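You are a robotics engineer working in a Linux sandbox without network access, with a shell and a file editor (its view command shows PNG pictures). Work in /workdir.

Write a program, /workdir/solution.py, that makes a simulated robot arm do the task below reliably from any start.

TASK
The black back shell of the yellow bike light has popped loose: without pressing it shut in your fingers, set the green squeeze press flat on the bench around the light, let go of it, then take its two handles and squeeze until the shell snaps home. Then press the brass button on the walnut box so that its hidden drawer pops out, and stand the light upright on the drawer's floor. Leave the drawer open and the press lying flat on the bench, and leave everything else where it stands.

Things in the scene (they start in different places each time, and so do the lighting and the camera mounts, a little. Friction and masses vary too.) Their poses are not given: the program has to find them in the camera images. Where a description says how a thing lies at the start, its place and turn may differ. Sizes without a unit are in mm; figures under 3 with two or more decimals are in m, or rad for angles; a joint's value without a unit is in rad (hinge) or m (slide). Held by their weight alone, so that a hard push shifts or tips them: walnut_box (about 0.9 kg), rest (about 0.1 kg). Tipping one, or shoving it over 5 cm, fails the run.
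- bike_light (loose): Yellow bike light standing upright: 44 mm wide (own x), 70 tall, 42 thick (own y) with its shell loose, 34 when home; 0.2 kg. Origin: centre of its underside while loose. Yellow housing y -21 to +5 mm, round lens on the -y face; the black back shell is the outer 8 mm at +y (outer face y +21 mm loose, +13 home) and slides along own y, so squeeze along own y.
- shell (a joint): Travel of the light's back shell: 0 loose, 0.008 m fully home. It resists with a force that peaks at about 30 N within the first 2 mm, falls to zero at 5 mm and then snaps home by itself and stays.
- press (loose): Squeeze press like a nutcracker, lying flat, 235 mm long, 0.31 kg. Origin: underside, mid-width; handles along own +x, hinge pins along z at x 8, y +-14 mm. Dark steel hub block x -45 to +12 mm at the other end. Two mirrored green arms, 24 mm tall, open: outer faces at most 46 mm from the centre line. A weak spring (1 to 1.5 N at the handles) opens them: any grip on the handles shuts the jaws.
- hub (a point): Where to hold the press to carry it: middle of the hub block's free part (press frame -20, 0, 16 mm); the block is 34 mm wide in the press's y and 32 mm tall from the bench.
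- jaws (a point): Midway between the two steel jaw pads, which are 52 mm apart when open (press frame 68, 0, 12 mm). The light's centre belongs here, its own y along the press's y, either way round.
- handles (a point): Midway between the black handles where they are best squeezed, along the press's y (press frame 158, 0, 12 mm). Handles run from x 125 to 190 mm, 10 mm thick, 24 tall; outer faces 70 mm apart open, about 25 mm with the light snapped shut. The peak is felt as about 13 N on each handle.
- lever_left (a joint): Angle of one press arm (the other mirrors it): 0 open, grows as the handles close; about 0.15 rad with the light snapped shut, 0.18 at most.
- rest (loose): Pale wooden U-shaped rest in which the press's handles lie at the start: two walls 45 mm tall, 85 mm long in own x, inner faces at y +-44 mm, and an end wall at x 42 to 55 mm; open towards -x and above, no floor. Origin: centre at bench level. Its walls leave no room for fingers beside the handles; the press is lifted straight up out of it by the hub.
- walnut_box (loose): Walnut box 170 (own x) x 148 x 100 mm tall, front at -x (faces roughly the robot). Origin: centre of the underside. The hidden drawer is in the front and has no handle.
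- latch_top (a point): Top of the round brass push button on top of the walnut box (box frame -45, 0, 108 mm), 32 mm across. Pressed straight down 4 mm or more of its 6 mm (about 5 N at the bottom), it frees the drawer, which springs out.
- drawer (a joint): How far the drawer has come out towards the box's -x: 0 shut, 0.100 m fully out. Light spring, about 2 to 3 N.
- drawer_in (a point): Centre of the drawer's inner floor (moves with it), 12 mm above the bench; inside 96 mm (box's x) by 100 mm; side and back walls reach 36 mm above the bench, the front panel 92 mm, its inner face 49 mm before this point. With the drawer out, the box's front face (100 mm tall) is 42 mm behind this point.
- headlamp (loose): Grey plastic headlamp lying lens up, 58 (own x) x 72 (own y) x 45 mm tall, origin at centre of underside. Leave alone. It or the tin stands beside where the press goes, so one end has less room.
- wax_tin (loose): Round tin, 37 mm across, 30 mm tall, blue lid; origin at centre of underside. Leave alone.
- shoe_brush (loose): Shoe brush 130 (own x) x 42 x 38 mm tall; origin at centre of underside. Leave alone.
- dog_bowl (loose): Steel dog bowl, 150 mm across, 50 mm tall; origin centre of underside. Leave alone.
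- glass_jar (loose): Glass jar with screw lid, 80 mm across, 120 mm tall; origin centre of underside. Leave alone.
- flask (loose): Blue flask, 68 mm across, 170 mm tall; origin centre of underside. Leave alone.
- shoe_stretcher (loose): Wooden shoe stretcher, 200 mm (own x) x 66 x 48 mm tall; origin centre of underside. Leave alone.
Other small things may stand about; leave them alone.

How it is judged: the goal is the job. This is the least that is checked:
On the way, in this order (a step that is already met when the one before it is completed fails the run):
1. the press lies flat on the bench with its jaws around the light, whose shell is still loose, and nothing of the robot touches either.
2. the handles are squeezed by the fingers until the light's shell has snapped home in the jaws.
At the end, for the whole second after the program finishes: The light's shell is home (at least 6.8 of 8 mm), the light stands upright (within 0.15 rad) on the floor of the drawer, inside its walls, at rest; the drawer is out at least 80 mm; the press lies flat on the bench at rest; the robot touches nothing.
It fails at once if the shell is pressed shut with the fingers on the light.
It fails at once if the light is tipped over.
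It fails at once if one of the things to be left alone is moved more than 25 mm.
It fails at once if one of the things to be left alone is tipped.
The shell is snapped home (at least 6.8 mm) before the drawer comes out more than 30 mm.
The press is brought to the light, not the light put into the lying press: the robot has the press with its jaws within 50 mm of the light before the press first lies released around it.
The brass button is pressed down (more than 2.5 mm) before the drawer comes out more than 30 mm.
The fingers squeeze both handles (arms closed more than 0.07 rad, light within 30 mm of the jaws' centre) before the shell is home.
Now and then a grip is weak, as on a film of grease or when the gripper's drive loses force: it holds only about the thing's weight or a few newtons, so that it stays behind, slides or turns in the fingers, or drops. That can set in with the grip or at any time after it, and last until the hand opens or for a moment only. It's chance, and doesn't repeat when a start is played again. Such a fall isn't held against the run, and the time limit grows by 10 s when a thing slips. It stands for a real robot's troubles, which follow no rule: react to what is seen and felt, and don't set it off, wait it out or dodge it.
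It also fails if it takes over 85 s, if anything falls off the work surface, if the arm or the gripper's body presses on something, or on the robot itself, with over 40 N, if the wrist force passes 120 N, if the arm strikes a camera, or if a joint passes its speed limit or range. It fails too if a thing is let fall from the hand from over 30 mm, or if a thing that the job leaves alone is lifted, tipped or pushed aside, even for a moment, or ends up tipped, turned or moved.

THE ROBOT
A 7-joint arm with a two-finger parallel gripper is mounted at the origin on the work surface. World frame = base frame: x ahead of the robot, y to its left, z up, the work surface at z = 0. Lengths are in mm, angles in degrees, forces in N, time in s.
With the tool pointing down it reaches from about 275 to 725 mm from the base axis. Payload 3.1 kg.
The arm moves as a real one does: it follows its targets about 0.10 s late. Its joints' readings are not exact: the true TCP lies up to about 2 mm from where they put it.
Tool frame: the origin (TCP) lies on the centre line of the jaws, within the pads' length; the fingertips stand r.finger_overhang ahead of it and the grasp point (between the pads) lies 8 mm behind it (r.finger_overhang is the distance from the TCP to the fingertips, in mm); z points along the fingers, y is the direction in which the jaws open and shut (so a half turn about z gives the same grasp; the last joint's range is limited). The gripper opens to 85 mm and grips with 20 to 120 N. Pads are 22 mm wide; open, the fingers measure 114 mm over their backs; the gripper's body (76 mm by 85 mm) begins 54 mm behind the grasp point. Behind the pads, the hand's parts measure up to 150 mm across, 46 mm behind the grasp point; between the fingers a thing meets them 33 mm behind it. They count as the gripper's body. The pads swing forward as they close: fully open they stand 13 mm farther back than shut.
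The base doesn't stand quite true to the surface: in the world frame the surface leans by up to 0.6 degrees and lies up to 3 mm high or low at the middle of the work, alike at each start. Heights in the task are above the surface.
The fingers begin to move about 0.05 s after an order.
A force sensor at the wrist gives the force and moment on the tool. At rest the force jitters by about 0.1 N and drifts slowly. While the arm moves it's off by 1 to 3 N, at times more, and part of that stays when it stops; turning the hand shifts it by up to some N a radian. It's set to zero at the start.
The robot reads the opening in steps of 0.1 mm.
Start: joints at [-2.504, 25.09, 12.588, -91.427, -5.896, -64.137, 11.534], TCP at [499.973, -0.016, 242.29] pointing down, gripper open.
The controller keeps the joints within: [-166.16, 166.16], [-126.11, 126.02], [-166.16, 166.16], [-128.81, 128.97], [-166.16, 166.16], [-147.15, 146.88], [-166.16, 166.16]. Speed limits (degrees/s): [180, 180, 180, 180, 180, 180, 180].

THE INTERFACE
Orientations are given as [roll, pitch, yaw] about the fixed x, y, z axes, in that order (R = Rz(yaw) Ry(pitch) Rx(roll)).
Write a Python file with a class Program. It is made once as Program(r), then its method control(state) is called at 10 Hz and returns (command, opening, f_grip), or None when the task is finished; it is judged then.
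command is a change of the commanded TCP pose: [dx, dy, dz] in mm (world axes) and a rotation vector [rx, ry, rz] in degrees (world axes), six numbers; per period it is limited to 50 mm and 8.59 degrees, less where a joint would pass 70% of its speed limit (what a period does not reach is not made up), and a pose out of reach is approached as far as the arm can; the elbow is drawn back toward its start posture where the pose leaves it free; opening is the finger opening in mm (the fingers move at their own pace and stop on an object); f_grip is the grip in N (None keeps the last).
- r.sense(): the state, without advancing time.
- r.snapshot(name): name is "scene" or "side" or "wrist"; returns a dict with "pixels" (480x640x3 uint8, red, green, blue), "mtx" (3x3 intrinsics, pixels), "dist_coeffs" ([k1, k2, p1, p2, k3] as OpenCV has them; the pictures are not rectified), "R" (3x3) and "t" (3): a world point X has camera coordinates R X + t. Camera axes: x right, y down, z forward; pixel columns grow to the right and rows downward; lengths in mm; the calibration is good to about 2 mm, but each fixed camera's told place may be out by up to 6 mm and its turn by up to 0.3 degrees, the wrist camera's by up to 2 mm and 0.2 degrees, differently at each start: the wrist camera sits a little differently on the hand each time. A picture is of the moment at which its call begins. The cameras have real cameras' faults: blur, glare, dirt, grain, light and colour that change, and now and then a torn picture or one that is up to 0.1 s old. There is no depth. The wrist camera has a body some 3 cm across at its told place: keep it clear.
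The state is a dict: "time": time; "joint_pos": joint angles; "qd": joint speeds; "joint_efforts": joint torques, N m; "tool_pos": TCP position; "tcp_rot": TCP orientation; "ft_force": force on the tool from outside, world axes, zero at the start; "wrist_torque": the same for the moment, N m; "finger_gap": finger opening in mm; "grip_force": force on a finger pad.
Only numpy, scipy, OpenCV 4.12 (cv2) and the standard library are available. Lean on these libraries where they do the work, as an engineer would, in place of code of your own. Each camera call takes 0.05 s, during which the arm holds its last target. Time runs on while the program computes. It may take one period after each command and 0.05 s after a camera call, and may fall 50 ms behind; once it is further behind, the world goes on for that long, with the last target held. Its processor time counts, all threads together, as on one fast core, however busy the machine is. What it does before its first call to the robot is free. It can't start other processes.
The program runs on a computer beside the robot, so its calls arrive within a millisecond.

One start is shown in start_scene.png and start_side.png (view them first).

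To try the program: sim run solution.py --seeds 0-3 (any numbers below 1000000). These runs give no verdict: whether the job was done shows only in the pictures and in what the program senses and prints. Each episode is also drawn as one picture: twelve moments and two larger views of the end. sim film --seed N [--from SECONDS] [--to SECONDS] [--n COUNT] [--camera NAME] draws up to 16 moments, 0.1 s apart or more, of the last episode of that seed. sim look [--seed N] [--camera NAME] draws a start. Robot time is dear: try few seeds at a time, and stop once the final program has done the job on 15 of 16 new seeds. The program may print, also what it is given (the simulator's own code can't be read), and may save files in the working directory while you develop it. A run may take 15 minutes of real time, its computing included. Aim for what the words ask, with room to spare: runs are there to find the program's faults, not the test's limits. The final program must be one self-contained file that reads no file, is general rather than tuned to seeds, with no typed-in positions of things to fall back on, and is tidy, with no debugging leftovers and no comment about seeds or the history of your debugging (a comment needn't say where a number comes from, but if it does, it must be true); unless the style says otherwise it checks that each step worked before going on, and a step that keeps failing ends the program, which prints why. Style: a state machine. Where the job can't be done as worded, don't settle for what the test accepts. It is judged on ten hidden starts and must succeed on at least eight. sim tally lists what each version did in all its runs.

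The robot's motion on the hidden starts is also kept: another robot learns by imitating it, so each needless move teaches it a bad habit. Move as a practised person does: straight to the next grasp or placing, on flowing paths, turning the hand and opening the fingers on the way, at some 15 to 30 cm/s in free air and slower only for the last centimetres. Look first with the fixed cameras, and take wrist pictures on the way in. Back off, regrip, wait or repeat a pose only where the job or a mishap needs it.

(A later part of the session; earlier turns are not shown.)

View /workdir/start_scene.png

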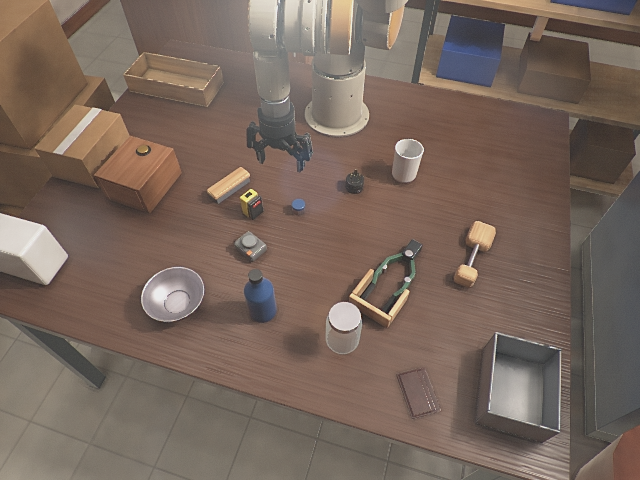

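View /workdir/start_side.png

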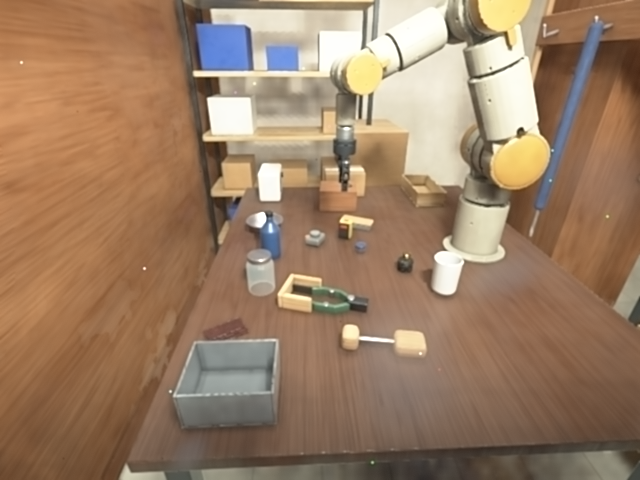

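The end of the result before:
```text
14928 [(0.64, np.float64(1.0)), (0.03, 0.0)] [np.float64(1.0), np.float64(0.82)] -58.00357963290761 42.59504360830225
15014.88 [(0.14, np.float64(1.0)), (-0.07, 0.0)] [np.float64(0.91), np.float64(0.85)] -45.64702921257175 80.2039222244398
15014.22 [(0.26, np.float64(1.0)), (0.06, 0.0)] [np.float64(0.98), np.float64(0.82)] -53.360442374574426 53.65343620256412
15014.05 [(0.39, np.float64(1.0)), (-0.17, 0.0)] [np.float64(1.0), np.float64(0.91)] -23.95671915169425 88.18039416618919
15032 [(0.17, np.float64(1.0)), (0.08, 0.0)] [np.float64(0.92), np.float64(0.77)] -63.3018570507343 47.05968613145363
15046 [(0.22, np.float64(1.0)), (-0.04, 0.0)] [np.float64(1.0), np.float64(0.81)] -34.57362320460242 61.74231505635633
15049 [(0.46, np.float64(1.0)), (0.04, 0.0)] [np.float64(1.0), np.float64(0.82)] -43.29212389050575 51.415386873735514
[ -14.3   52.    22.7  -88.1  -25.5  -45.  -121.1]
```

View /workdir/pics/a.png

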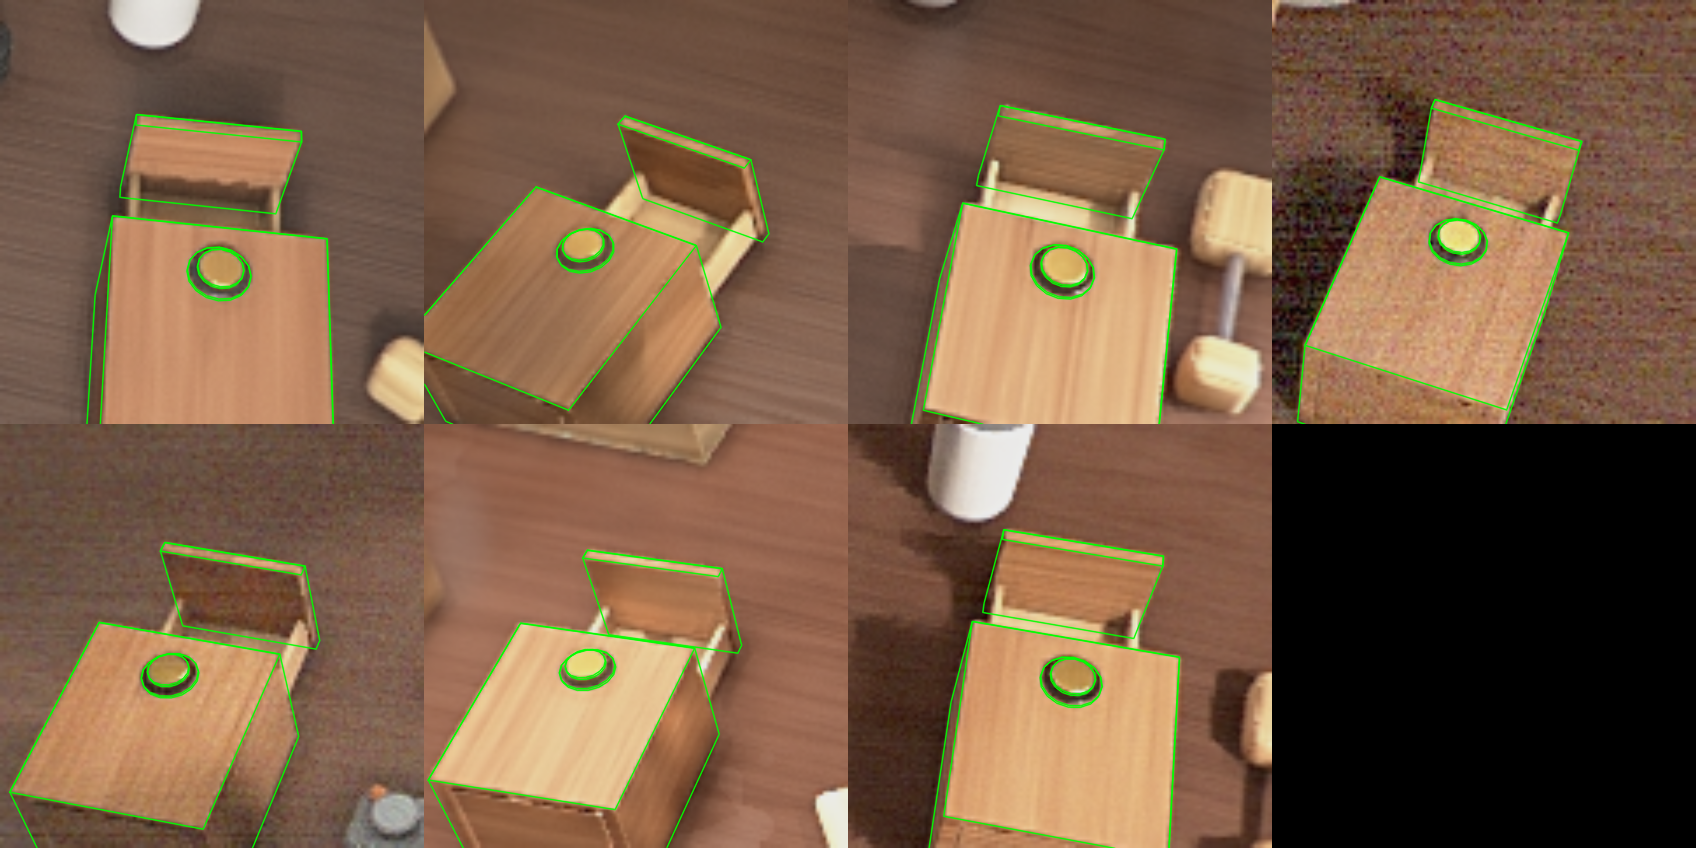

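```bash
cd /workdir; cat > solution.py <<'E'
"""Snap a bike light's shell home with a squeeze press, then stand the light in a box's hidden drawer.

The scene camera finds everything by matching simple solid models; wrist pictures on the way in refine the
poses by edge fitting. A state machine (class Program) runs the steps, checks each, and recovers from slips.

Lengths are in mm and angles in degrees. A pose is (x, y, z, yaw, pitch), where a positive pitch raises the
frame's +x axis. The hand's frame is at the TCP, with x toward the wrist camera, y along the jaws and z up.
"""
from collections import Counter, deque
from dataclasses import dataclass, replace
from itertools import islice, product

import cv2
import numpy as np
from scipy.ndimage import gaussian_filter1d
from scipy.optimize import least_squares
from scipy.spatial.transform import Rotation

# ----------------------------------------------------------------------- poses

UP = np.array([0, 0, 1, 0, 0])
YAW = np.array([0, 0, 0, 1, 0])


def axes(yaw, pitch=0):
    c, s = np.cos(np.radians(yaw)), np.sin(np.radians(yaw))
    cp, sp = np.cos(np.radians(pitch)), np.sin(np.radians(pitch))
    return np.array([[c * cp, -s, -c * sp], [s * cp, c, -s * sp], [sp, 0, cp]])


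def attitude(poses):
    return Rotation.from_euler("yz", poses[..., [4, 3]] * (-1, 1), degrees=True)


def place(pose, points):
    """World coordinates of points given in the frame of a pose."""
    return np.asarray(points, float) @ axes(*pose[3:]).T + pose[:3]


def swept(poses, points):
    """The same for each of several poses."""
    poses = np.atleast_2d(poses)
    return points @ attitude(poses).as_matrix().transpose(0, 2, 1) + poses[:, None, :3]


def offset(pose, x=0, y=0, z=0, yaw=0, pitch=0):
    """A pose moved along its own axes, then turned."""
    return np.array([*place(pose, (x, y, z)), (pose[3] + yaw + 180) % 360 - 180, pose[4] + pitch])


def relative(pose, base):
    """The offset that takes base to pose."""
    return np.array([*(pose - base)[:3] @ axes(*base[3:]), (pose[3] - base[3] + 180) % 360 - 180, pose[4] - base[4]])


def undo(pose, change):
    """The base from which an offset leads to pose."""
    return offset(offset(pose, 0, 0, 0, *-change[3:]), *-change[:3])


# ---------------------------------------------------------------- shape models

@dataclass
class Part:
    """A convex solid whose first n_top points outline its top. A model is a list of parts."""
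    points: np.ndarray
    n_top: int
    colour: tuple
    layer: int = 0        # higher layers are drawn over lower ones
    sharp: bool = True    # whether its edges are fit to measure by


def level(outline, z):
    return np.column_stack([outline, np.full(len(outline), float(z))])


def prism(outline, z0, z1, colour, base=None, **style):
    points = np.vstack([level(outline, z1), level(outline if base is None else base, z0)])
    return Part(points, len(outline), colour, **style)


def rect(x0, x1, y0, y1):
    return np.array([(x0, y0), (x1, y0), (x1, y1), (x0, y1)], float)


def disc(x, y, radius):
    a = np.linspace(0, 2 * np.pi, 16, endpoint=False)
    return np.column_stack([x + radius * np.cos(a), y + radius * np.sin(a)])


def height_of(model):
    return max(part.points[:, 2].max() for part in model)


YELLOW, BLACK, GREY, STEEL = (225, 210, 70), (45, 45, 45), (130, 130, 130), (190, 190, 190)
GREEN, PINE, WALNUT, BLUE = (75, 130, 95), (230, 195, 135), (195, 130, 85), (60, 95, 175)
BRASS, BENCH = (215, 175, 75), (120, 85, 70)


def light_model(shell_face):
    return [prism(rect(-22, 22, -21, 5), 0, 69, YELLOW),
            prism(rect(-18, 18, 5, shell_face - 7.9), 4, 66, GREY, sharp=False),
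            prism(rect(-21, 21, shell_face - 8, shell_face), 1, 68, BLACK, sharp=False),
            Part(np.insert(disc(0, 45, 16), 1, -22, axis=1), 0, (160, 160, 160), sharp=False),
            prism(rect(-10.2, 10.2, -14.1, -1.9), 70, 71, BLACK, layer=1)]


def press_model():
    parts = [prism(rect(-45, 12, -16.7, 16.7), 0, 31, (55, 58, 62), layer=2),
             prism(disc(2, 0, 10.7), 34.5, 35, STEEL, layer=3)]
    outer = np.array([(6, 18), (39.7, 42), (98.5, 44.5), (127, 35.3), (190, 35)])
    inner = np.array([(11, 10.5), (42.7, 33.2), (97, 35.2), (124, 26), (190, 25)])
    for mirror in ((1, 1), (1, -1)):
        for i, colour in enumerate((GREEN, GREEN, GREEN, BLACK)):
            parts.append(prism(np.array([outer[i], outer[i + 1], inner[i + 1], inner[i]]) * mirror, 0, 23, colour))
        parts.append(prism(disc(68, 34 * mirror[1], 8), 23, 24, STEEL, layer=1, sharp=False))
    return parts


LIGHT_LOOSE, LIGHT_SHUT, PRESS = light_model(21), light_model(13), press_model()
REST = [prism(rect(*sides), 0, 45, PINE, layer=4, sharp=False)
        for sides in ((111, 196, 44, 57), (111, 196, -57, -44), (196, 209, -57, 57))]
BOX = [prism(rect(-85, 85, -74, 74), 0, 100, WALNUT),
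       prism(disc(-45, 0, 21.5), 100, 102, (70, 65, 60), layer=1),
       prism(disc(-45, 0, 15.5), 106, 108, BRASS, layer=2)]
OPEN_DRAWER_FRONT = [prism(rect(-186, -176, -60, 60), 4, 92, WALNUT)]
HEADLAMP = [prism(rect(-28, 28, -35, 35), 0, 30, GREY), prism(disc(0, 0, 21), 30, 45, (175, 175, 170), layer=1)]
TIN = [prism(disc(0, 0, 18), 0, 20, (110, 100, 100)), prism(disc(0, 0, 18.5), 20, 30, BLUE, layer=1)]
BRUSH = [prism(rect(-62, 62, -19, 19), 0, 18, (90, 85, 80)), prism(rect(-65, 65, -21, 21), 18, 38, PINE, layer=1)]
FLASK = [prism(disc(0, 0, 34), 0, 115, BLUE), prism(disc(0, 0, 15), 115, 150, BLUE, base=disc(0, 0, 34), layer=1),
         prism(disc(0, 0, 16), 150, 170, (70, 70, 65), layer=2)]
JAR = [prism(disc(0, 0, 40), 0, 105, (200, 190, 180)), prism(disc(0, 0, 37), 105, 120, (205, 200, 200), layer=1)]
BOWL = [prism(disc(0, 0, 75), 0, 50, STEEL, base=disc(0, 0, 40))]

# ---------------------------------------------------------------------- vision

# Brightness and two boosted colour differences.
OPPONENT = np.float32([[1 / 3, 1 / 3, 1 / 3], [1.5, -1.5, 0], [0.6, 0.6, -1.2]])

# How freely an edge fit may change each number of a pose; 0 holds it.
ON_BENCH, ANY_HEIGHT, ANY_PITCH = (20, 20, 0, 20, 0), (20, 20, 3, 20, 0), (20, 20, 20, 20, 20)


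class View:
    """An undistorted picture, the median of some shots, with its pinhole camera."""
    maps = {}

    def __init__(self, camera, shots):
        self.K, self.R, self.t, distortion = (np.asarray(shots[-1][k], float) for k in ("mtx", "R", "t", "dist_coeffs"))
        self.eye = -self.R.T @ self.t
        pixels = shots[0]["pixels"]
        if len(shots) > 1:
            pixels = np.median([shot["pixels"] for shot in shots], axis=0).astype(np.uint8)
        self.size = np.array(pixels.shape[1::-1])
        if camera not in self.maps:
            maps = cv2.initUndistortRectifyMap(self.K, distortion, None, self.K, tuple(self.size), cv2.CV_16SC2)
            self.maps[camera] = maps, cv2.remap(np.ones(pixels.shape[:2], np.uint8), *maps, cv2.INTER_LINEAR)
        maps, valid = self.maps[camera]
        self.valid = valid.copy()
        self.pixels = cv2.remap(pixels, *maps, cv2.INTER_LINEAR, borderMode=cv2.BORDER_REPLICATE)
        self.rgb = cv2.GaussianBlur(self.pixels.astype(np.float32), (0, 0), 0.8)
        self.image = cv2.transform(self.rgb, OPPONENT)

    def project(self, points):
        p = (points @ self.R.T + self.t) @ self.K.T
        return p[..., :2] / np.maximum(p[..., 2:], 20)

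    def lift(self, pixel, z):
        """The point at height z that is seen at a pixel."""
        ray = self.R.T @ np.linalg.solve(self.K, [*pixel, 1.0])
        return self.eye + ray * (z - self.eye[2]) / ray[2]

    def pixels_per_mm(self, z):
        return self.K[0, 0] / max(self.eye[2] - z, 60)

    def hide(self, points):
        """Disregard the part of the picture that the hull of some points covers."""
        cv2.fillConvexPoly(self.valid, cv2.convexHull(self.project(points).astype(np.int32)), 0)

    def sees(self, points):
        uv = self.project(points).astype(int)
        inside = np.clip(uv, 5, self.size - 6)
        return np.all(uv == inside, axis=-1) & (self.valid[inside[:, 1], inside[:, 0]] > 0)


def faces(model, pose, view):
    """The model's outlines in drawing order: (part, vertex indices, pixels, colour)."""
    drawn = []
    for part in model:
        world = place(pose, part.points)
        uv = view.project(world)
        distance = np.linalg.norm((world.mean(0) - view.eye)[:2])
        hull = cv2.convexHull(uv.astype(np.float32), returnPoints=False).ravel()
        drawn.append(((part.layer, 0, -distance), part, hull, uv[hull], np.multiply(part.colour, 0.8)))
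        if part.n_top:
            drawn.append(((part.layer, 1, -distance), part, np.arange(part.n_top), uv[:part.n_top], part.colour))
    return [face[1:] for face in sorted(drawn, key=lambda face: face[0])]


def paint(drawn, size, corner=0, zoom=1):
    """A label image of the outlines (0 is the bench), and the colour of each label."""
    labels = np.zeros(size[::-1], np.uint8)
    for label, (_, _, uv, _) in enumerate(drawn, 1):
        points = ((uv - corner + 0.5) * zoom - 0.5) * 16
        cv2.fillConvexPoly(labels, points.astype(np.int32), label, shift=4)
    return labels, np.float32([BENCH] + [face[3] for face in drawn]) @ OPPONENT.T


def match(model, pose, view, reach):
    """Slide the model's picture up to reach mm about a pose. Returns the best correlation and its pose."""
    drawn = faces(model, pose, view)
    uv = np.vstack([face[2] for face in drawn])
    anchor = np.array([*pose[:2], pose[2] + 0.7 * height_of(model)])
    per_mm = view.K[0, 0] / np.linalg.norm(view.eye - anchor)
    shrink = int(np.clip(np.ceil(np.ptp(uv, axis=0).max() / 70), 1, 6))
    slide = shrink * int(np.ceil(reach * per_mm / shrink))
    lo = np.maximum(uv.min(0) - 8 * per_mm, slide // 2).astype(int)
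    hi = np.minimum(uv.max(0) + 8 * per_mm, view.size - slide // 2).astype(int)
    cells = (hi - lo) // shrink
    if cells.min() < 8:
        return 0.0, pose
    labels, colours = paint(drawn, 2 * cells, lo, 2 / shrink)
    template = cv2.resize(colours.take(labels, axis=0), tuple(cells), interpolation=cv2.INTER_AREA)
    span = cells * shrink + 2 * slide
    window = cv2.getRectSubPix(view.pixels, tuple(span), tuple(lo - slide + (span - 1) / 2))
    window = cv2.resize(window, tuple(span // shrink), interpolation=cv2.INTER_AREA)
    window = cv2.transform(window.astype(np.float32), OPPONENT)
    _, score, _, peak = cv2.minMaxLoc(cv2.matchTemplate(window, template, cv2.TM_CCOEFF_NORMED))
    pixel = view.project(anchor) + np.array(peak) * shrink - slide
    return score, np.array([*view.lift(pixel, anchor[2])[:2], *pose[2:]])


def best_match(model, poses, view, reach):
    return max((match(model, pose, view, reach) for pose in poses), key=lambda found: found[0])


def visible_edges(model, pose, view):
    """Points along the model's visible edges, with their outward normals in the picture and steps in colour."""
    drawn = faces(model, pose, view)
    labels, colours = paint(drawn, view.size)
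    spacing = np.clip(np.ptp(np.vstack([face[2] for face in drawn]), axis=0).max() / 20, 1.5, 6)
    points, normals, owners = [], [], []
    for label, (part, index, uv, _) in enumerate(drawn, 1):
        if not part.sharp:
            continue
        along = np.roll(uv, -1, axis=0) - uv
        length = np.linalg.norm(along, axis=1) + 1e-6
        count = np.clip(length // spacing, length > 1.5, 16).astype(int)
        edge = np.repeat(np.arange(len(uv)), count)
        share = ((np.arange(len(edge)) - (np.cumsum(count) - count)[edge] + 0.5) / count[edge])[:, None]
        corners = part.points[index]
        points.append(corners[edge] * (1 - share) + np.roll(corners, -1, axis=0)[edge] * share)
        normal = along[:, ::-1] * (1, -1) / length[:, None]
        normals.append((normal * np.sign(np.sum(normal * (uv - uv.mean(0)), axis=1))[:, None])[edge])
        owners.append(np.full(len(edge), label))
    points, normals, owners = np.vstack(points), np.vstack(normals), np.concatenate(owners)
    seen = view.sees(place(pose, points))
    points, normals, owners = points[seen], normals[seen], owners[seen]
    uv = view.project(place(pose, points))
    inner, outer = (labels[tuple(np.rint(uv + d * normals).astype(int).T[::-1])] for d in (-1.5, 2))
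    step = colours[outer] - colours[inner]
    contrast = np.linalg.norm(step, axis=1)
    keep = (inner == owners) & (outer < owners) & (contrast > 55)
    return points[keep], normals[keep], step[keep] / contrast[keep, None]


def seek_edges(view, uv, normals, steps, reach):
    """Look up to reach pixels across each edge for its step in colour. Returns the pixels and which are sound."""
    offsets = np.arange(-reach - 1, reach + 1.1, 0.5)
    lines = uv[:, None] + offsets[:, None] * normals[:, None]
    tangents = normals[:, None, ::-1] * (1, -1)
    strips = sum(cv2.remap(view.image, (lines + k * tangents).astype(np.float32), None, cv2.INTER_LINEAR)
                 for k in (-1.5, 0, 1.5)) / 3
    profile = np.einsum("nkc,nc->nk", strips, steps)
    rise = profile[:, 4:] - profile[:, :-4]
    peak = rise.argmax(1)
    sound = (rise.max(1) > 3.5) & (peak > 0) & (peak < rise.shape[1] - 1)
    return uv + offsets[2:-2][peak, None] * normals, sound


def fit_edges(model, pose, view, freedom=ON_BENCH, reaches=(4, 2, 1.2)):
    """Pull a nearly right pose onto the picture's edges, seeking them over shrinking reaches in mm.

    Returns the pose and the share of the edges that agree with it.
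    """
    basis = np.diag(freedom)[np.nonzero(freedom)]
    start, change = pose, np.zeros(len(basis))
    per_mm = view.pixels_per_mm(pose[2] + height_of(model))
    for reach in reaches:
        reach = round(max(reach * per_mm, 2.5))
        points, normals, steps = visible_edges(model, pose, view)
        if len(points) < 12:
            return pose, 0.0
        found, sound = seek_edges(view, view.project(place(pose, points)), normals, steps, reach)
        if sound.sum() < 12:
            return pose, 0.0

        def misses(c):
            return np.sum((view.project(place(start + c @ basis, points)) - found) * normals, axis=1)[sound]

        change = least_squares(lambda c: np.append(misses(c), c), change, loss="cauchy", f_scale=reach / 4,
                               max_nfev=8, x_scale="jac").x
        pose = start + change @ basis
    return pose, np.sum(np.abs(misses(change)) < max(1.3, 0.8 * per_mm)) / len(points)


def refine(model, guesses, view, reach, freedom=ON_BENCH):
    """The pose up to reach mm from the likeliest guess that fits a picture, or None if none fits well."""
    score, pose = best_match(model, guesses, view, reach) if reach else (1, guesses[0])
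    pose, agreeing = fit_edges(model, pose, view, freedom)
    return pose if score > 0.25 and agreeing > 0.45 else None


CUES = {"yellow": lambda r, g, b: np.minimum(r, g) - b - 0.5 * np.abs(r - g),
        "green": lambda r, g, b: np.maximum(g - np.maximum(r, b) + 0.3 * (g - r), 0),
        "orange": lambda r, g, b: r - 0.7 * b,
        "blue": lambda r, g, b: b - r,
        "grey": lambda r, g, b: 1.5 * b - r,
        "pale": lambda r, g, b: g}


@dataclass
class Sought:
    """How to look for a thing: a patch of some colour and radius marks the model's point spot, to within reach."""
    model: list
    cue: str
    radius: float
    spot: tuple
    reach: float
    yaws: range = range(1)
    tries: int = 6


SOUGHT = {"light": Sought(LIGHT_LOOSE, "yellow", 22, (0, -8, 45), 20, range(0, 360, 30), 4),
          "press": Sought(PRESS + REST, "green", 55, (68, 0, 15), 45, range(-90, 91, 15), 3),
          "box": Sought(BOX, "orange", 90, (0, 0, 85), 50, range(-60, 61, 12), 4),
          "flask": Sought(FLASK, "blue", 50, (0, 0, 70), 30),
          "bowl": Sought(BOWL, "grey", 75, (0, 0, 45), 40),
          "tin": Sought(TIN, "blue", 18, (0, 0, 28), 10),
          "headlamp": Sought(HEADLAMP, "grey", 35, (0, 0, 30), 15, range(0, 180, 30), 4),
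          "brush": Sought(BRUSH, "pale", 35, (0, 0, 35), 30, range(0, 180, 20), 3),
          "jar": Sought(JAR, "grey", 55, (0, 0, 80), 40)}
MAIN_THINGS = ("light", "press", "box")
BESIDE_LIGHT = ("tin", "headlamp", "brush")


def search(view, sought, allowed):
    """Try the model at each yaw on the strongest patches in allowed places. Returns the score and the pose."""
    sigma = 0.28 * sought.radius * view.pixels_per_mm(0)
    colour = cv2.pyrDown(CUES[sought.cue](*cv2.split(view.rgb)))
    patches = cv2.pyrUp(cv2.GaussianBlur(colour, (0, 0), sigma) - cv2.GaussianBlur(colour, (0, 0), 2 * sigma))
    spacing = 2 * int(1.4 * sigma) + 5
    rows, columns = np.nonzero((patches == cv2.dilate(patches, np.ones((spacing, spacing)))) & (patches > 0))
    points = (view.lift((columns[i], rows[i]), sought.spot[2]) for i in np.argsort(-patches[rows, columns]))
    points = list(islice(filter(allowed, points), sought.tries))
    if not points:
        return 0.0, None

    def about(point, yaws):
        return [offset(np.array([*point, yaw, 0]), *np.negative(sought.spot)) for yaw in yaws]

    poses = [pose for point in points for pose in about(point, sought.yaws)]
    score, pose = best_match(sought.model, poses, view, sought.reach)
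    if len(sought.yaws) > 1:
        yaws = pose[3] + sought.yaws.step * np.linspace(-0.5, 0.5, 5)
        score, pose = best_match(sought.model, about(place(pose, sought.spot), yaws), view, 10)
    return score, pose


def survey(view, wanted):
    """The poses of those wanted things that can be seen in a picture from the scene camera."""
    found, taken = {}, np.zeros(view.size[::-1], np.uint8)

    def allowed(point):
        column, row = np.clip(view.project(point), 0, view.size - 1).astype(int)
        in_work_area = point[0] > 200 and np.hypot(*point[:2]) < 950 and abs(point[1]) < 620
        astray = name in BESIDE_LIGHT and "light" in found and np.hypot(*(point[:2] - found["light"][:2])) > 260
        return in_work_area and not astray and (name in MAIN_THINGS or not taken[row, column])

    for name, sought in wanted.items():
        score, pose = search(view, sought, allowed)
        if score > 0.35 and name in MAIN_THINGS:
            pose, agreeing = fit_edges(sought.model, pose, view, reaches=(7, 5))
            score = min(score, agreeing - 0.2)
        if score > 0.35:
            found[name] = pose
            taken |= paint(faces(sought.model, pose, view), view.size)[0]
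    return found


# -------------------------------------------------------------------- planning

PERIOD = 0.1
SPEED, CREEP, TURN_RATE, ACCELERATION = 270, 11, 70, 800
TO_MM = np.array([1, 1, 1, SPEED / TURN_RATE, 2 * SPEED / TURN_RATE])   # weighs turns against travel
RUN_IN = 18                                                             # straight descent for the last pictures
SHOULDER, HAND_LENGTH, ARM_REACH = np.array([0, 0, 366]), 349, 705

JAWS_X = 68
HUB_GRIP = np.array([-20, 0, 18, 0, 0])          # the hand's offset from the press it carries
LIGHT_GRIP = np.array([0, -8, 49, 90, 0])        # and from the light, held by its housing's sides
HANDLE_GRIP_Z = 14
BUTTON = (-45, 0, 108)
DRAWER_FLOOR = (-130, 0, 12)                     # in the box's frame, midway across the open drawer
HUB_OPENING, HUB_RELEASE, HANDLE_OPENING, LIGHT_OPENING = 58, 48, 78, 66

# Outlines as rounded blocks: centre x, half length, half width, corner radius, height.
# The flask, bowl and jar are located less exactly, so theirs are a little oversize.
BLOCKS = {"light": [(0, 22, 21, 0, 71)],
          "press": [(-16, 29, 17, 0, 35), (101, 89, 46, 0, 24)],
          "rest": [(160, 49, 57, 0, 45)],
          "box": [(0, 85, 74, 0, 100), (-45, 22, 22, 22, 108)],
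          "drawer": [(-130, 45, 60, 0, 36), (-181, 5, 60, 0, 92)],
          "flask": [(0, 40, 40, 40, 170)],
          "bowl": [(0, 82, 82, 82, 50)],
          "jar": [(0, 47, 47, 47, 120)],
          "tin": [(0, 19, 19, 19, 30)],
          "headlamp": [(0, 29, 36, 0, 45)],
          "brush": [(0, 65, 21, 0, 38)]}


def grid(xs, ys, z):
    return np.array([(x, y, z) for x in xs for y in ys], float)


def fingertip(opening):
    """Height of the fingertips above the TCP: the pads swing back on their links as they open."""
    return 46 - np.sqrt(57.2 ** 2 - (opening / 2 - 5) ** 2)


def hand_points(opening):
    """Points on the underside of the fingers, the linkage, the body and the camera."""
    half, tip, both = opening / 2, fingertip(opening), np.array([-1, 1])
    return np.vstack([grid((-11, 11), both * half, tip), grid((-11, 11), both * (half + 8), tip),
                      grid((-11, 11), both * (half + 14.5), tip + 22), grid((-20, 20), both * (half + 22), 40),
                      grid((-20, 20), (-75, -50, 0, 50, 75), 54), grid((-38, 38), (-43, 0, 43), 62),
                      grid((50, 88), (-25, 0, 25), 112)])


def hand_hulls(opening):
    """Convex lumps that cover what the wrist camera sees of the gripper."""
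    half, hulls = opening / 2, [grid((-40, 22), (-40, 40), 44)]
    for side in (-1, 1):
        tip = grid((-13, 13), side * np.array([half - 1, half + 10]), fingertip(opening) - 2)
        base = grid((-13, 15), side * np.array([half - 2, half + 18]), 30)
        links = grid((-20, 15), [side * (half + 50)], 48), grid((-20, 22), (0, side * 90), 75)
        hulls += [np.vstack([tip, base]), np.vstack([base, *links])]
    return hulls


def press_points():
    xs = np.linspace(-45, 190, 17)
    half = np.interp(xs, (-45, 5, 39, 98, 127, 190), (17, 18, 43, 46, 36, 35))
    return np.vstack([level(np.column_stack([xs, k * half]), 0) for k in (-1, 0, 1)])


UNDERSIDE = {"press": press_points(), "light": grid((-22, 0, 22), (-21, 0, 21), 0)}


def sideways(change):
    """The size of a change of pose, leaving out its height."""
    return np.linalg.norm(change * TO_MM * (1 - UP))


def without(things, *names):
    return {name: pose for name, pose in things.items() if name not in names}


def clearance(points, things):
    """Least distance from each set of points to the things, sideways or above."""
    least = np.full(points.shape[:-1], np.inf)
    for name, pose in things.items():
        local = (points - pose[:3]) @ axes(*pose[3:])
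        for centre, half_x, half_y, radius, height in BLOCKS[name]:
            dx, dy = np.abs(local[..., 0] - centre) - half_x + radius, np.abs(local[..., 1]) - half_y + radius
            beside = np.hypot(np.maximum(dx, 0), np.maximum(dy, 0)) + np.minimum(np.maximum(dx, dy), 0) - radius
            least = np.minimum(least, np.maximum(beside, local[..., 2] - height))
    return least.min(-1)


def wrist_twist(hands):
    """Roughly the last joint's angle at a hand pose."""
    return np.degrees(np.arctan2(hands[..., 1], hands[..., 0])) - hands[..., 3] + 15


def reachable(hands):
    wrist = swept(hands, np.array([[0, 0, HAND_LENGTH]]))[:, 0]
    return ((np.linalg.norm(wrist - SHOULDER, axis=1) < ARM_REACH) & (np.hypot(*wrist[:, :2].T) > 285)
            & (np.abs(wrist_twist(hands)) < 140))


def press_around(light, turn):
    """The pose of the press with its jaws centred on the light."""
    return offset(offset(light, yaw=turn), -JAWS_X)


def handle_grip(press, along, pitch):
    return offset(press, along, 0, HANDLE_GRIP_Z + 0.15 * pitch, pitch=pitch)


def plan_handles(press, things):
    """Where along the handles to squeeze, and how to lean the hand. Returns merit, clearance, place and pitch."""
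    options = np.array(list(product((158, 148, 138), (0, 6, 12, 18, 24))))
    hands = np.array([handle_grip(press, *option) for option in options])
    room = clearance(swept(hands, hand_points(HANDLE_OPENING)), without(things, "light", "press"))
    room = np.where(reachable(hands + 80 * UP), room, -100)
    merit = np.minimum(room, 12) - 0.1 * (158 - options[:, 0]) - 0.12 * options[:, 1]
    best = merit.argmax()
    return merit[best], room[best], *options[best]


def plan_press(light, things):
    """Which way round to lay the press about the light. Returns the clearance and the press's turn from the light.

    The jaw pads are round, so the press may lie a few degrees askew to keep the fingers off a neighbour.
    """
    others, plans = without(things, "light", "press"), [(-np.inf, -100, 0)]
    for end, skew in product((0, 180), (0, -3, 3, -6, 6)):
        press = press_around(light, end + skew)
        hub = offset(press, *HUB_GRIP)
        if reachable(hub + 120 * UP)[0]:
            room = min(clearance(place(press, UNDERSIDE["press"]), others),
                       clearance(place(hub, hand_points(HUB_RELEASE)), others))
            merit, finger_room, _, _ = plan_handles(press, others)
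            merit = min(merit, room) - 0.7 * abs(skew) - 0.08 * abs(hub[3] - things["press"][3])
            plans.append((merit, min(room, finger_room), end + skew))
    roomy = [plan for plan in plans if plan[1] > 2]
    return max(roomy or plans)[1:]


def plan_room(light, things):
    """The least shift of the light along its own x that leaves room for the press, or None."""
    for shift in sorted(range(-120, 121, 15), key=abs)[1:]:
        moved = offset(light, shift)
        if np.hypot(*moved[:2]) < 660 and plan_press(moved, things)[0] > 9:
            return shift
    return None


def plan_light_grip(light, things, yaws):
    """Of the two ways to grip the light by its sides, the free one that is nearest the given hand yaws."""
    def cost(grip):
        hand = offset(light, *grip)
        room = clearance(place(hand, hand_points(LIGHT_OPENING)), without(things, "light", "press"))
        return np.abs(hand[3] - yaws).sum() + 30 * (max(0, 10 - room) + max(0, abs(wrist_twist(hand)) - 125))

    return min((LIGHT_GRIP, LIGHT_GRIP - 180 * YAW), key=cost)


def plan_free_spot(hand, points, things):
    """The hand pose nearest a given one at which the points are clear of all things, or None."""
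    shifts = sorted(product(range(-240, 241, 20), repeat=2), key=lambda shift: np.hypot(*shift))
    hands = hand + np.pad(shifts, ((0, 0), (0, 3)))
    free = reachable(hands) & (hands[:, 0] > 330) & (clearance(swept(hands, points), things) > 12)
    return hands[free.argmax()] if free.any() else None


def plan_arc(start, goal, points, things, rise, descent, run_in):
    """A path that rises clear, arcs over the things, and comes straight down onto the goal.

    Returns its hand poses and how far it rises and descends among the things: at least rise and descent mm.
    """
    def free_height(hand):
        heights = np.arange(0, 200, 4.0)
        room = clearance(swept(hand + np.outer(heights, UP), points), things)
        return heights[np.argmax(np.append(room[:-1], np.inf) > 10)]

    span = np.hypot(*(goal - start)[:2])
    if sideways(goal - start) > 4:
        rise, descent = max(rise, free_height(start)), max(descent, free_height(goal))
    u = np.linspace(0, 1, 61)
    across, turning = (t ** 2 * (3 - 2 * t) for t in (u, np.minimum(u / 0.85, 1)))
    arc = start + (goal - start) * np.column_stack([across, across, across, turning, turning])
    shapes = sorted(product((0, 40, 90, 140), (0, 40, 90, 140), (1, 1.8, 2.8)), key=lambda s: s[0] + s[1] + 40 * s[2])
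    for extra_rise, extra_descent, bow in shapes:
        bow *= min(40, 0.25 * span)
        z0, z3 = start[2] + rise + extra_rise, goal[2] + descent + run_in + extra_descent
        z1, z2 = max(z0, min(z0, z3 + bow) + bow), z3 + bow
        arc[:, 2] = z0 * (1 - u) ** 3 + 3 * z1 * u * (1 - u) ** 2 + 3 * z2 * u ** 2 * (1 - u) + z3 * u ** 3
        if sideways(goal - start) <= 4 or clearance(swept(arc[::2], points), things).min() > 8:
            break
    return np.vstack([start, arc, goal]), rise, descent


def timed(path, limit):
    """Hand poses one period apart along a path, each with the distance left, within the limit on acceleration.

    limit maps distances left to speeds.
    """
    knots = np.append(0, np.cumsum(np.linalg.norm(np.diff(path, axis=0) * TO_MM, axis=1) + 1e-6))
    s, ds = np.linspace(0, knots[-1], int(knots[-1]) + 4, retstep=True)
    poses = np.column_stack([np.interp(s, knots, column) for column in path.T])
    heading = gaussian_filter1d(np.gradient(poses * TO_MM, ds, axis=0), 4, axis=0, mode="nearest")
    curvature = np.linalg.norm(np.gradient(heading, ds, axis=0), axis=1)
    squared = np.minimum(limit(s[-1] - s) ** 2, ACCELERATION / (curvature + 1e-6))
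    squared[[0, -1]] = 0
    gain = 2 * ACCELERATION * s
    squared = np.minimum(np.minimum.accumulate(squared - gain) + gain,
                         np.minimum.accumulate((squared + gain)[::-1])[::-1] - gain)
    speed = np.sqrt(np.maximum(squared, 1))
    times = np.append(0, np.cumsum(2 * ds / (speed[1:] + speed[:-1])))
    ticks = np.linspace(0, times[-1], int(np.ceil(times[-1] / PERIOD)) + 1)[1:]
    steps = np.column_stack([np.interp(ticks, times, column) for column in poses.T])
    return deque(zip(steps, s[-1] - np.interp(ticks, times, s)))


# --------------------------------------------------------------- state machine

class Mishap(Exception):
    """A step did not work. Carries the reason and the state that deals with it (None if none can)."""

    def __init__(self, reason, next_state):
        super().__init__(reason)
        self.next_state = next_state


class Load:
    """A thing in the fingers. The hand poses here are those of a hand that holds it exactly as meant."""

    def __init__(self, name, model, grip, width, origin, state):
        self.name, self.grip, self.width = name, grip, width
        self.origin, self.goal, self.state = origin, None, state
        self.slip = np.zeros(5)      # offset from the real hand to that ideal one
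        self.model = [replace(part, points=self.in_hand(part.points)) for part in model]
        self.underside = self.in_hand(UNDERSIDE[name])

    def in_hand(self, points):
        return (points - self.grip[:3]) @ axes(*self.grip[3:])

    def pose(self, hand):
        """Where the thing is at a pose of the real hand, taken to be level."""
        return undo(offset(hand, *self.slip) * (1, 1, 1, 1, 0), self.grip)


class Program:
    """Each state is a generator that yields once per period and returns the name of the next state."""
    TRIES = 4

    def __init__(self, r):
        self.r = r
        self.state = None
        self.hand = self.sent = None     # the hand pose wanted, and the one last sent to the arm
        self.step = np.zeros(5)          # the last change sent
        self.trim = np.zeros(5)          # makes up for the arm's steady tracking error
        self.opening, self.force = 85, 40
        self.camera_error = 0            # of the wrist camera's told place, along the jaws
        self.things = {}                 # poses by name
        self.scene_box = None            # the box's pose as the scene camera has it
        self.load = None
        self.press_turn = 0              # from the light's yaw to the press's
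        self.light_shift = 0             # how far the light must move to leave room for the press
        self.press_fell = self.shell_home = self.button_pushed = False
        self.machine = self.run()

    def control(self, state):
        self.state = state
        if self.hand is None:
            self.hand = self.sent = self.measured(state)
        if next(self.machine, "finished") == "finished":
            return None
        target = self.hand + self.trim
        spin = (attitude(target) * attitude(self.sent).inv()).as_rotvec(degrees=True)
        self.step, self.sent = target - self.sent, target
        return [*self.step[:3], *spin], self.opening, self.force

    def run(self):
        name, mishaps = "look_around", Counter()
        while name != "done":
            try:
                name = yield from getattr(self, name)()
            except Mishap as mishap:
                mishaps[name] += 1
                if mishap.next_state is None or mishaps[name] >= self.TRIES:
                    print(f"Gave up in state {name}: {mishap}.")
                    return
                print(f"In state {name}: {mishap}; going on with {mishap.next_state}.")
                name = mishap.next_state

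    # ---- sensing

    @staticmethod
    def measured(state):
        """The hand's pose as the arm reads it."""
        axis = Rotation.from_euler("xyz", state["tcp_rot"], degrees=True).as_matrix()[:, 0]
        return np.array([*state["tool_pos"], *np.degrees([np.arctan2(axis[1], axis[0]), np.arcsin(axis[2])])])

    def fixed_view(self, camera, frames=1):
        return View(camera, [self.r.snapshot(camera) for _ in range(frames)])

    def wrist_view(self):
        """A wrist picture with the gripper masked out, and the hand's pose when it was taken."""
        state = self.r.sense()
        shot, hand = self.r.snapshot("wrist"), self.measured(state)
        view = View("wrist", [{**shot, "t": shot["t"] + shot["R"] @ axes(hand[3]) @ (0, self.camera_error, 0)}])
        for hull in hand_hulls(state["finger_gap"]):
            view.hide(place(hand, hull))
        return view, hand

    def update(self, name, pose):
        """Take over a measured pose, if there is one. Returns how far the estimate moved."""
        if pose is None:
            return np.inf
        change = relative(pose, self.things[name])
        self.things[name] = offset(pose)
        return np.hypot(*change[:2]) + 0.5 * abs(change[3])

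    def light_model(self):
        return LIGHT_SHUT if self.shell_home else LIGHT_LOOSE

    def see_light(self, view=None):
        old = self.things["light"]
        pose = refine(self.light_model(), [old + a * YAW for a in (0, -8, 8)], view or self.wrist_view()[0], 22)
        if pose is not None and not self.shell_home:
            # The scene camera placed the light's neighbours with the same error as the light.
            for name in self.things.keys() & (SOUGHT.keys() - MAIN_THINGS):
                self.things[name] = self.things[name] + (pose - old) * (1, 1, 0, 0, 0)
        return self.update("light", pose)

    def see_press(self, reach=22):
        old, view = self.things["press"], self.wrist_view()[0]
        if self.press_fell:
            # It may have come to lie with one end on something.
            flat = old * (1, 1, 0, 1, 0)
            guesses = [old] + [offset(flat, z=z, pitch=pitch) for z, pitch in ((0, 0), (9, 11), (33, -10), (38, 0))]
            pose = refine(PRESS, guesses, view, 30, ANY_PITCH)
            if pose is not None and (pose[2] > 9 or abs(pose[4]) > 5):
                return self.update("press", pose)
            old = flat
        return self.update("press", refine(PRESS, [old + a * YAW for a in (0, -3, 3)], view, reach))

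    def see_box(self):
        guesses = [self.things["box"] + a * YAW for a in (0, -3, 3)]
        return self.update("box", refine(BOX, guesses, self.wrist_view()[0], 22, ANY_HEIGHT))

    def see_load(self):
        """Measure how the load sits in the fingers. Returns the picture, or None if the load was not made out."""
        load = self.load
        view, hand = self.wrist_view()
        slipped = abs(load.slip[2]) + abs(load.slip[4]) > 0
        pose = refine(load.model, [offset(hand, *load.slip)], view, 0, ANY_PITCH if slipped else ANY_HEIGHT)
        if pose is None or (not slipped and abs(pose[2] - hand[2]) > 7):
            guesses = [offset(hand, z=z, pitch=pitch) for z in (0, -9, -18) for pitch in (0, -8, -16, -26, 14)]
            pose = refine(load.model, guesses, view, 12, ANY_PITCH)
        if pose is None:
            return None
        slip = relative(pose, hand)
        load.slip = slip if abs(slip[2]) > 6 or abs(slip[4]) > 4 else slip * (1, 1, 0, 1, 0)
        return view

    def check_load(self):
        """Returns a wrist picture that shows the load sitting well enough in the fingers."""
        view = self.see_load() or self.see_load()
        if view is None or abs(self.load.slip[4]) > 20:
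            raise Mishap(f"the {self.load.name} has moved in the fingers", "put_down")
        return view

    def holding(self):
        return abs(self.state["finger_gap"] - self.load.width) < 3

    def grip_firm(self):
        return self.holding() and self.state["grip_force"] > 0.5 * self.force

    def drawer_out(self):
        for camera, box in (("scene", self.scene_box), ("side", self.things["box"]), ("scene", self.scene_box)):
            view = self.fixed_view(camera)
            pose, agreeing = fit_edges(OPEN_DRAWER_FRONT, box, view, reaches=(9, 5))
            if agreeing > 0.65 and abs(relative(pose, box)[0]) < 14:
                return True
        return False

    def light_in_jaws(self):
        x, y, _, yaw, _ = relative(self.things["light"], self.things["press"])
        return abs(x - JAWS_X) < 14 and abs(y) < 10 and abs((yaw + 90) % 180 - 90) < 20

    def light_in_drawer(self):
        x, y = relative(self.things["light"], self.things["box"])[:2]
        return self.button_pushed and abs(x - DRAWER_FLOOR[0]) < 32 and abs(y) < 34

    # ---- motion

    def travel(self, aim, descent, opening=None, rise=0, look=None, feel=None, watch=None, slow=130):
        """Arc over to the hand pose aim() and come straight down onto it, the last descent mm at the slow speed.

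        The fingers move to the opening on the way. look() takes a picture that may change aim() and tells
        how far it did: the hand only goes down among things once two pictures agree. With feel, the hand
        creeps on past the aim until it meets that force. watch(distance gone) is called each period.
        Returns the height above the aim at which the hand touched something, or None.
        """
        goal, gap = aim(), self.state["finger_gap"]
        opening = self.opening if opening is None else opening
        points = [hand_points(w) for w in np.linspace(gap, gap if self.load else opening, 3)]
        points += [self.load.underside] if self.load else []
        things = without(self.things, self.load and self.load.name)
        run_in, beyond = RUN_IN if look else 0, 14 if feel else 0
        path, rise, descent = plan_arc(self.hand, goal, np.vstack(points), things, rise, descent, run_in)
        gate = descent + beyond
        steps = timed(np.vstack([path, goal - beyond * UP]), lambda left: np.select(
            [left < (beyond + 4 if feel else 0), left < gate, left < gate + run_in], [CREEP, slow, 75], SPEED))
        pose, left = self.hand, np.inf
        length = steps[0][1] + np.linalg.norm((steps[0][0] - pose) * TO_MM)
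        shift, recent, forces = np.zeros(5), deque(maxlen=3), []
        pictures, sure = 0, look is None
        while steps:
            if length - min(left, length) > rise - 3:
                self.opening = opening
            if not sure and left < gate + run_in + (6 if pictures else 35):
                sure = look() < 2.5 and pictures > 0
                pictures += 1
                if pictures > 10 and not sure:
                    raise Mishap("the wrist camera gives no steady fix", "put_down" if self.load else "step_back")
            lack = aim() - goal - shift
            shift = shift + lack * min(1, 7 / (np.linalg.norm(lack * TO_MM) + 1e-6))
            opened = self.load or not look or abs(self.state["finger_gap"] - opening) < 4
            if left < gate or steps[0][1] >= gate or (sure and opened and sideways(lack) < 4):
                pose, left = steps.popleft()
            elif pictures > 10 or not opened and self.state["grip_force"] > 10:
                raise Mishap("the fingers are blocked", "step_back")
            self.hand = pose + shift
            recent.append(self.hand)
            yield
            if watch:
                watch(length - left)
            creeping = feel and left < beyond + 4
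            if not creeping and left < gate + run_in and len(recent) == 3 and sideways(recent[0] - recent[2]) < 1.5:
                self.trim = self.trim + 0.35 * (self.hand - self.measured(self.state)) * (1 - UP)
            if left < gate:
                forces.append(self.state["ft_force"][2])
                if forces[-1] - np.median(forces[:5]) > (feel if creeping else max(8, feel or 0)):
                    self.hand = self.hand + (self.state["tool_pos"][2] + 0.4 - self.hand[2]) * UP
                    return self.hand[2] - aim()[2]
        return None

    def approach(self, aim, descent, opening, look, retry):
        """Bring the open fingers down around something."""
        if (yield from self.travel(aim, descent, opening, look=look)) is not None:
            raise Mishap("the fingers met something on the way down", retry)

    def carry(self, goal, descent, feel, look=None, rise=0):
        """Take the load to the ideal hand pose goal() and land it. Returns the height of the touch above it."""
        load, lifted = self.load, False

        def aim():
            load.goal = goal()
            return undo(load.goal, load.slip)

        def watch(gone):
            nonlocal lifted
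            if not self.grip_firm():
                raise Mishap(f"the grip on the {load.name} has weakened", "mind_grip")
            if not lifted and gone > 40 and self.hand[2] > load.goal[2] + 25:
                lifted = True
                self.check_load()

        return (yield from self.travel(aim, descent, rise=rise, look=look, feel=feel, watch=watch))

    def brake(self):
        self.hand = self.hand + 0.35 * self.step * (1 - UP)
        yield

    def rise(self, height):
        for self.hand, _ in timed(np.array([self.hand, self.hand + height * UP]), lambda left: SPEED + 0 * left):
            yield

    def fingers(self, opening, force=None):
        """Move the fingers and wait until they stand. Returns their gap."""
        self.opening, self.force = opening, force or self.force
        yield
        for _ in range(25):
            gap = self.state["finger_gap"]
            yield
            if abs(self.state["finger_gap"] - gap) < 0.5 or abs(self.state["finger_gap"] - opening) < 1:
                break
        return self.state["finger_gap"]

    def grasp(self, load, opening, force):
        yield from self.fingers(load.width - 13, force)
        self.load = load
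        if not self.grip_firm():
            self.load = None
            yield from self.fingers(opening)
            raise Mishap(f"no firm grip on the {load.name}", "take_" + load.name)

    def release(self, floor):
        """Let go of the load, which stands at the given height."""
        load, self.load = self.load, None
        pose = load.pose(self.measured(self.state))
        self.things[load.name] = pose + (floor - pose[2]) * UP
        yield from self.fingers(HUB_RELEASE if load.name == "press" else LIGHT_OPENING)

    # ---- the job's states

    def look_around(self):
        """Find everything with the scene camera."""
        found = survey(self.fixed_view("scene", 3), SOUGHT)
        missing = [name for name in MAIN_THINGS if name not in found]
        if missing:
            yield
            raise Mishap("cannot see the " + " or the ".join(missing), "look_around")
        self.things = {**found, "rest": found["press"]}
        self.scene_box = found["box"]
        return "choose_layout"

    def choose_layout(self):
        """Decide which way round the press goes, and whether the light has to make room for it."""
        yield from ()
        room, self.press_turn = plan_press(self.things["light"], self.things)
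        if room > 2:
            return "take_press"
        self.light_shift = plan_room(self.things["light"], self.things)
        if self.light_shift is None:
            raise Mishap("there is no room for the press around the light", None)
        return "take_light"

    def shift_light(self):
        spot = offset(undo(self.load.origin, self.load.grip), self.light_shift)
        touch = yield from self.carry(lambda: offset(spot, *self.load.grip), 6, feel=4, rise=4)
        if touch is None:
            raise Mishap("the light did not meet the bench", "put_down")
        yield from self.release(spot[2])
        return "choose_layout"

    def take_press(self):
        def aim():
            return offset(self.things["press"], *HUB_GRIP)

        yield from self.approach(aim, 30, HUB_OPENING, self.see_press, "take_press")
        yield from self.grasp(Load("press", PRESS, HUB_GRIP, 33, self.hand, "lay_press"), HUB_OPENING, 100)
        self.press_fell = False
        return "lay_press"

    def lay_press(self):
        """Lower the press around the light. One picture shows both, so the camera's own error cancels."""
        def goal():
            return offset(press_around(self.things["light"], self.press_turn), *HUB_GRIP)

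        touch = yield from self.carry(goal, 40, feel=6, look=lambda: self.see_light(self.check_load()))
        if touch is None:
            raise Mishap("the press did not meet the bench", "put_down")
        if touch > 18:
            raise Mishap("the press met something on the way down", "lay_press")
        # The fingers centre the hub, so any sideways offset seen is the camera's.
        slip = self.load.slip
        self.camera_error += place(slip, (JAWS_X - HUB_GRIP[0], 0, 0))[1]
        self.load.slip = slip * (1, 0, 1, 0, 1)
        self.things["light"] = self.things["light"] + np.clip(touch, -5, 3) * UP
        yield from self.release(self.things["light"][2])
        return "take_handles"

    def take_handles(self):
        _, room, along, pitch = plan_handles(self.things["press"], self.things)
        if room < -3:
            raise Mishap("there is no room for the fingers at the handles", "choose_layout")

        def look():
            return self.see_press(0)

        yield from self.approach(lambda: handle_grip(self.things["press"], along, pitch), 18, HANDLE_OPENING, look,
                                 "step_back")
        return "squeeze"

    def squeeze(self):
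        """The gap at which the handles stop tells whether the shell has snapped home."""
        lever = relative(self.hand, self.things["press"])[0] - 19     # from the hinges to the pads' near edges
        excess = (yield from self.fingers(8, 45)) - (70 - 2 * 0.15 * lever)
        yield from self.fingers(HANDLE_OPENING)
        if excess > 5:
            raise Mishap("the shell has not snapped home", "squeeze")
        if excess < -4:
            raise Mishap("the jaws shut on nothing", "step_back")
        self.shell_home = True
        return "push_button"

    def push_button(self):
        def aim():
            return offset(self.things["box"], *BUTTON) - fingertip(0) * UP

        touch = yield from self.travel(aim, 14, 0, rise=8, look=self.see_box, feel=10)
        if touch is None or touch > -1:
            raise Mishap("the button did not go down", "push_button")
        self.button_pushed = True
        self.things["drawer"] = self.things["box"]
        return "take_light"

    def take_light(self):
        after = self.things["box" if self.shell_home else "press"]
        grip = plan_light_grip(self.things["light"], self.things, np.array([self.hand[3], after[3]]))
        yield from self.approach(lambda: offset(self.things["light"], *grip), 32, LIGHT_OPENING, self.see_light,
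                                 "take_light")
        if self.shell_home and not self.drawer_out():
            raise Mishap("the drawer has not come out", "push_button")
        following = "stow_light" if self.shell_home else "shift_light"
        yield from self.grasp(Load("light", self.light_model(), grip, 44, self.hand, following), LIGHT_OPENING, 50)
        return following

    def stow_light(self):
        load = self.load
        floor = offset(self.things["box"], *DRAWER_FLOOR)
        goal = offset(floor, -load.in_hand(np.array([0, -4, 0]))[0], 0, load.grip[2])

        def look():
            self.check_load()
            return 0

        touch = yield from self.carry(lambda: goal, 40, feel=4, look=look, rise=8)
        if touch is None:
            raise Mishap("the light did not meet the drawer's floor", "put_down")
        if touch > 12:
            raise Mishap("the light met something on the way down", "stow_light")
        yield from self.release(floor[2])
        return "check_stowed"

    def check_stowed(self):
        yield from self.rise(self.things["box"][2] + 135 - self.hand[2])
        for _ in range(5):
            yield
            if self.see_light() < np.inf:
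                break
        else:
            raise Mishap("cannot see the light standing in the drawer", "step_back")
        if not self.light_in_drawer():
            raise Mishap("the light is not inside the drawer", "take_light")
        return "done"

    # ---- states that deal with mishaps

    def mind_grip(self):
        """Stop, and go on only if the grip is firm again and the load sits well."""
        yield from self.brake()
        if self.grip_firm() and self.see_load() and abs(self.load.slip[4]) <= 20:
            return self.load.state
        return "put_down"

    def put_down(self):
        """Set the load down at the start or end of its way, or on the nearest free spot, to grip it afresh."""
        yield from self.brake()
        load = self.load
        spot = next((end for end in (load.origin, load.goal) if np.hypot(*(end - self.hand)[:2]) < 14), None)
        at_origin, at_goal = spot is load.origin, spot is load.goal
        if self.holding():
            if spot is None:
                below = np.array([*self.hand[:2], load.grip[2], self.hand[3], 0])
                points = np.vstack([load.underside, hand_points(LIGHT_OPENING)])
                spot = plan_free_spot(below, points, without(self.things, load.name))
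            if spot is None:
                raise Mishap(f"there is nowhere to put the {load.name} down", None)
            if load.name == "press":
                self.force = 20      # lets a drooping press settle flat
            try:
                yield from self.travel(lambda: undo(spot, load.slip), 35, feel=7, slow=60, watch=self.stop_if_dropped)
            except Mishap:
                yield from self.brake()
        landed = spot is not None and np.hypot(*(spot - self.hand)[:2]) < 14
        if landed:
            self.things[load.name] = undo(spot, load.grip)
        self.load = None
        self.press_fell = load.name == "press" and not (landed and (at_origin or at_goal))
        yield from self.fingers(HUB_OPENING if load.name == "press" else LIGHT_OPENING)
        if not landed:
            return "step_back"
        if at_goal and not at_origin:
            return {"lay_press": "step_back", "stow_light": "check_stowed", "shift_light": "choose_layout"}[load.state]
        if not at_origin and load.state == "shift_light":
            return "choose_layout"
        return "take_" + load.name

    def stop_if_dropped(self, _):
        if not self.holding():
            raise Mishap("dropped", None)

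    def step_back(self):
        """Lift the hand out of the scene camera's way and find the light and the press again."""
        goal = self.hand * (1, 1, 0, 1, 0) + 230 * UP
        goal[:2] *= min(1, 440 / np.hypot(*goal[:2]))
        yield from self.travel(lambda: goal, 0, rise=40)
        wanted = {"light": replace(SOUGHT["light"], model=self.light_model())}
        if not self.shell_home:
            wanted["press"] = replace(SOUGHT["press"], model=PRESS, yaws=range(0, 360, 15))
        found = survey(self.fixed_view("scene", 3), wanted)
        if "light" not in found:
            raise Mishap("cannot see the light standing upright", "step_back")
        if len(found) < len(wanted):
            raise Mishap("cannot see the press", "step_back")
        self.things.update(found)
        if not self.shell_home:
            return "take_handles" if self.light_in_jaws() else "choose_layout"
        return "take_light" if self.button_pushed else "push_button"
E
cat > t8.py <<'E'
from solution import *
from show import get
import glob,time,pickle
from util import load
cv2.setNumThreads(1)
np.set_printoptions(precision=1,suppress=True,linewidth=200)
def wv(P):
    v=View('wrist',[P]); h=Program.measured(P['st'])
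    for hull in hand_hulls(P['st']['finger_gap']): v.hide(place(h,hull))
    return v,h
if __name__=='__main__':
  for i in range(24):
    F=survey(View('scene',[load(i)['scene']]),SOUGHT)
    if len(F)<9: print(i,F.keys())
  for k in ('14928','15014.88','15014.22','15014.05','15032','15046','15049','15000','15055'):
    rows,pics,th=get(k); S=[p for p in pics if p['name']=='scene'][:3]
    F=survey(View('scene',S),SOUGHT); print(k,'true z',round(-1.3-.0044*F['press'][1],1))
    for P in pics:
        if P['name']!='wrist': continue
        v,h=wv(P); g=P['st']['finger_gap']
        if 55<g<60 and P['st']['time']<4:
            sc,p=best_match(PRESS,[F['press']+a*YAW for a in(0,-3,3)],v,22); p,q=fit_edges(PRESS,p,v); pz,qz=fit_edges(PRESS,p,v,ANY_HEIGHT); pp,qp=fit_edges(PRESS,p,v,ANY_PITCH)
            print('  hub',p,round(sc,2),round(q,2),'z',pz[2].round(1),round(qz,2),pp[[2,4]])
        elif g<35 and g>15:
            L=Load('press',PRESS,HUB_GRIP,33,h,''); p,q=fit_edges(L.model,h,v,ANY_HEIGHT); pp,qp=fit_edges(L.model,p,v,ANY_PITCH); print('  held',relative(p,h),round(q,2),relative(pp,h)[[2,4]])
        elif g>75 and P['st']['time']<11:
            p0=np.append(th['press'],0); p0[2]=-1; p,q=fit_edges(PRESS,p0,v); print('  handles',relative(offset(p,158),offset(p0,158)),round(q,2))
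        elif 42<g<45:
            print('  light',[(relative(p,h),round(q,2)) for p,q in (fit_edges(Load('light',LIGHT_SHUT,gr,44,h,'').model,h,v,ANY_HEIGHT) for gr in (LIGHT_GRIP,LIGHT_GRIP-180*YAW))])
E
OMP_NUM_THREADS=1 python3 t8.py
```

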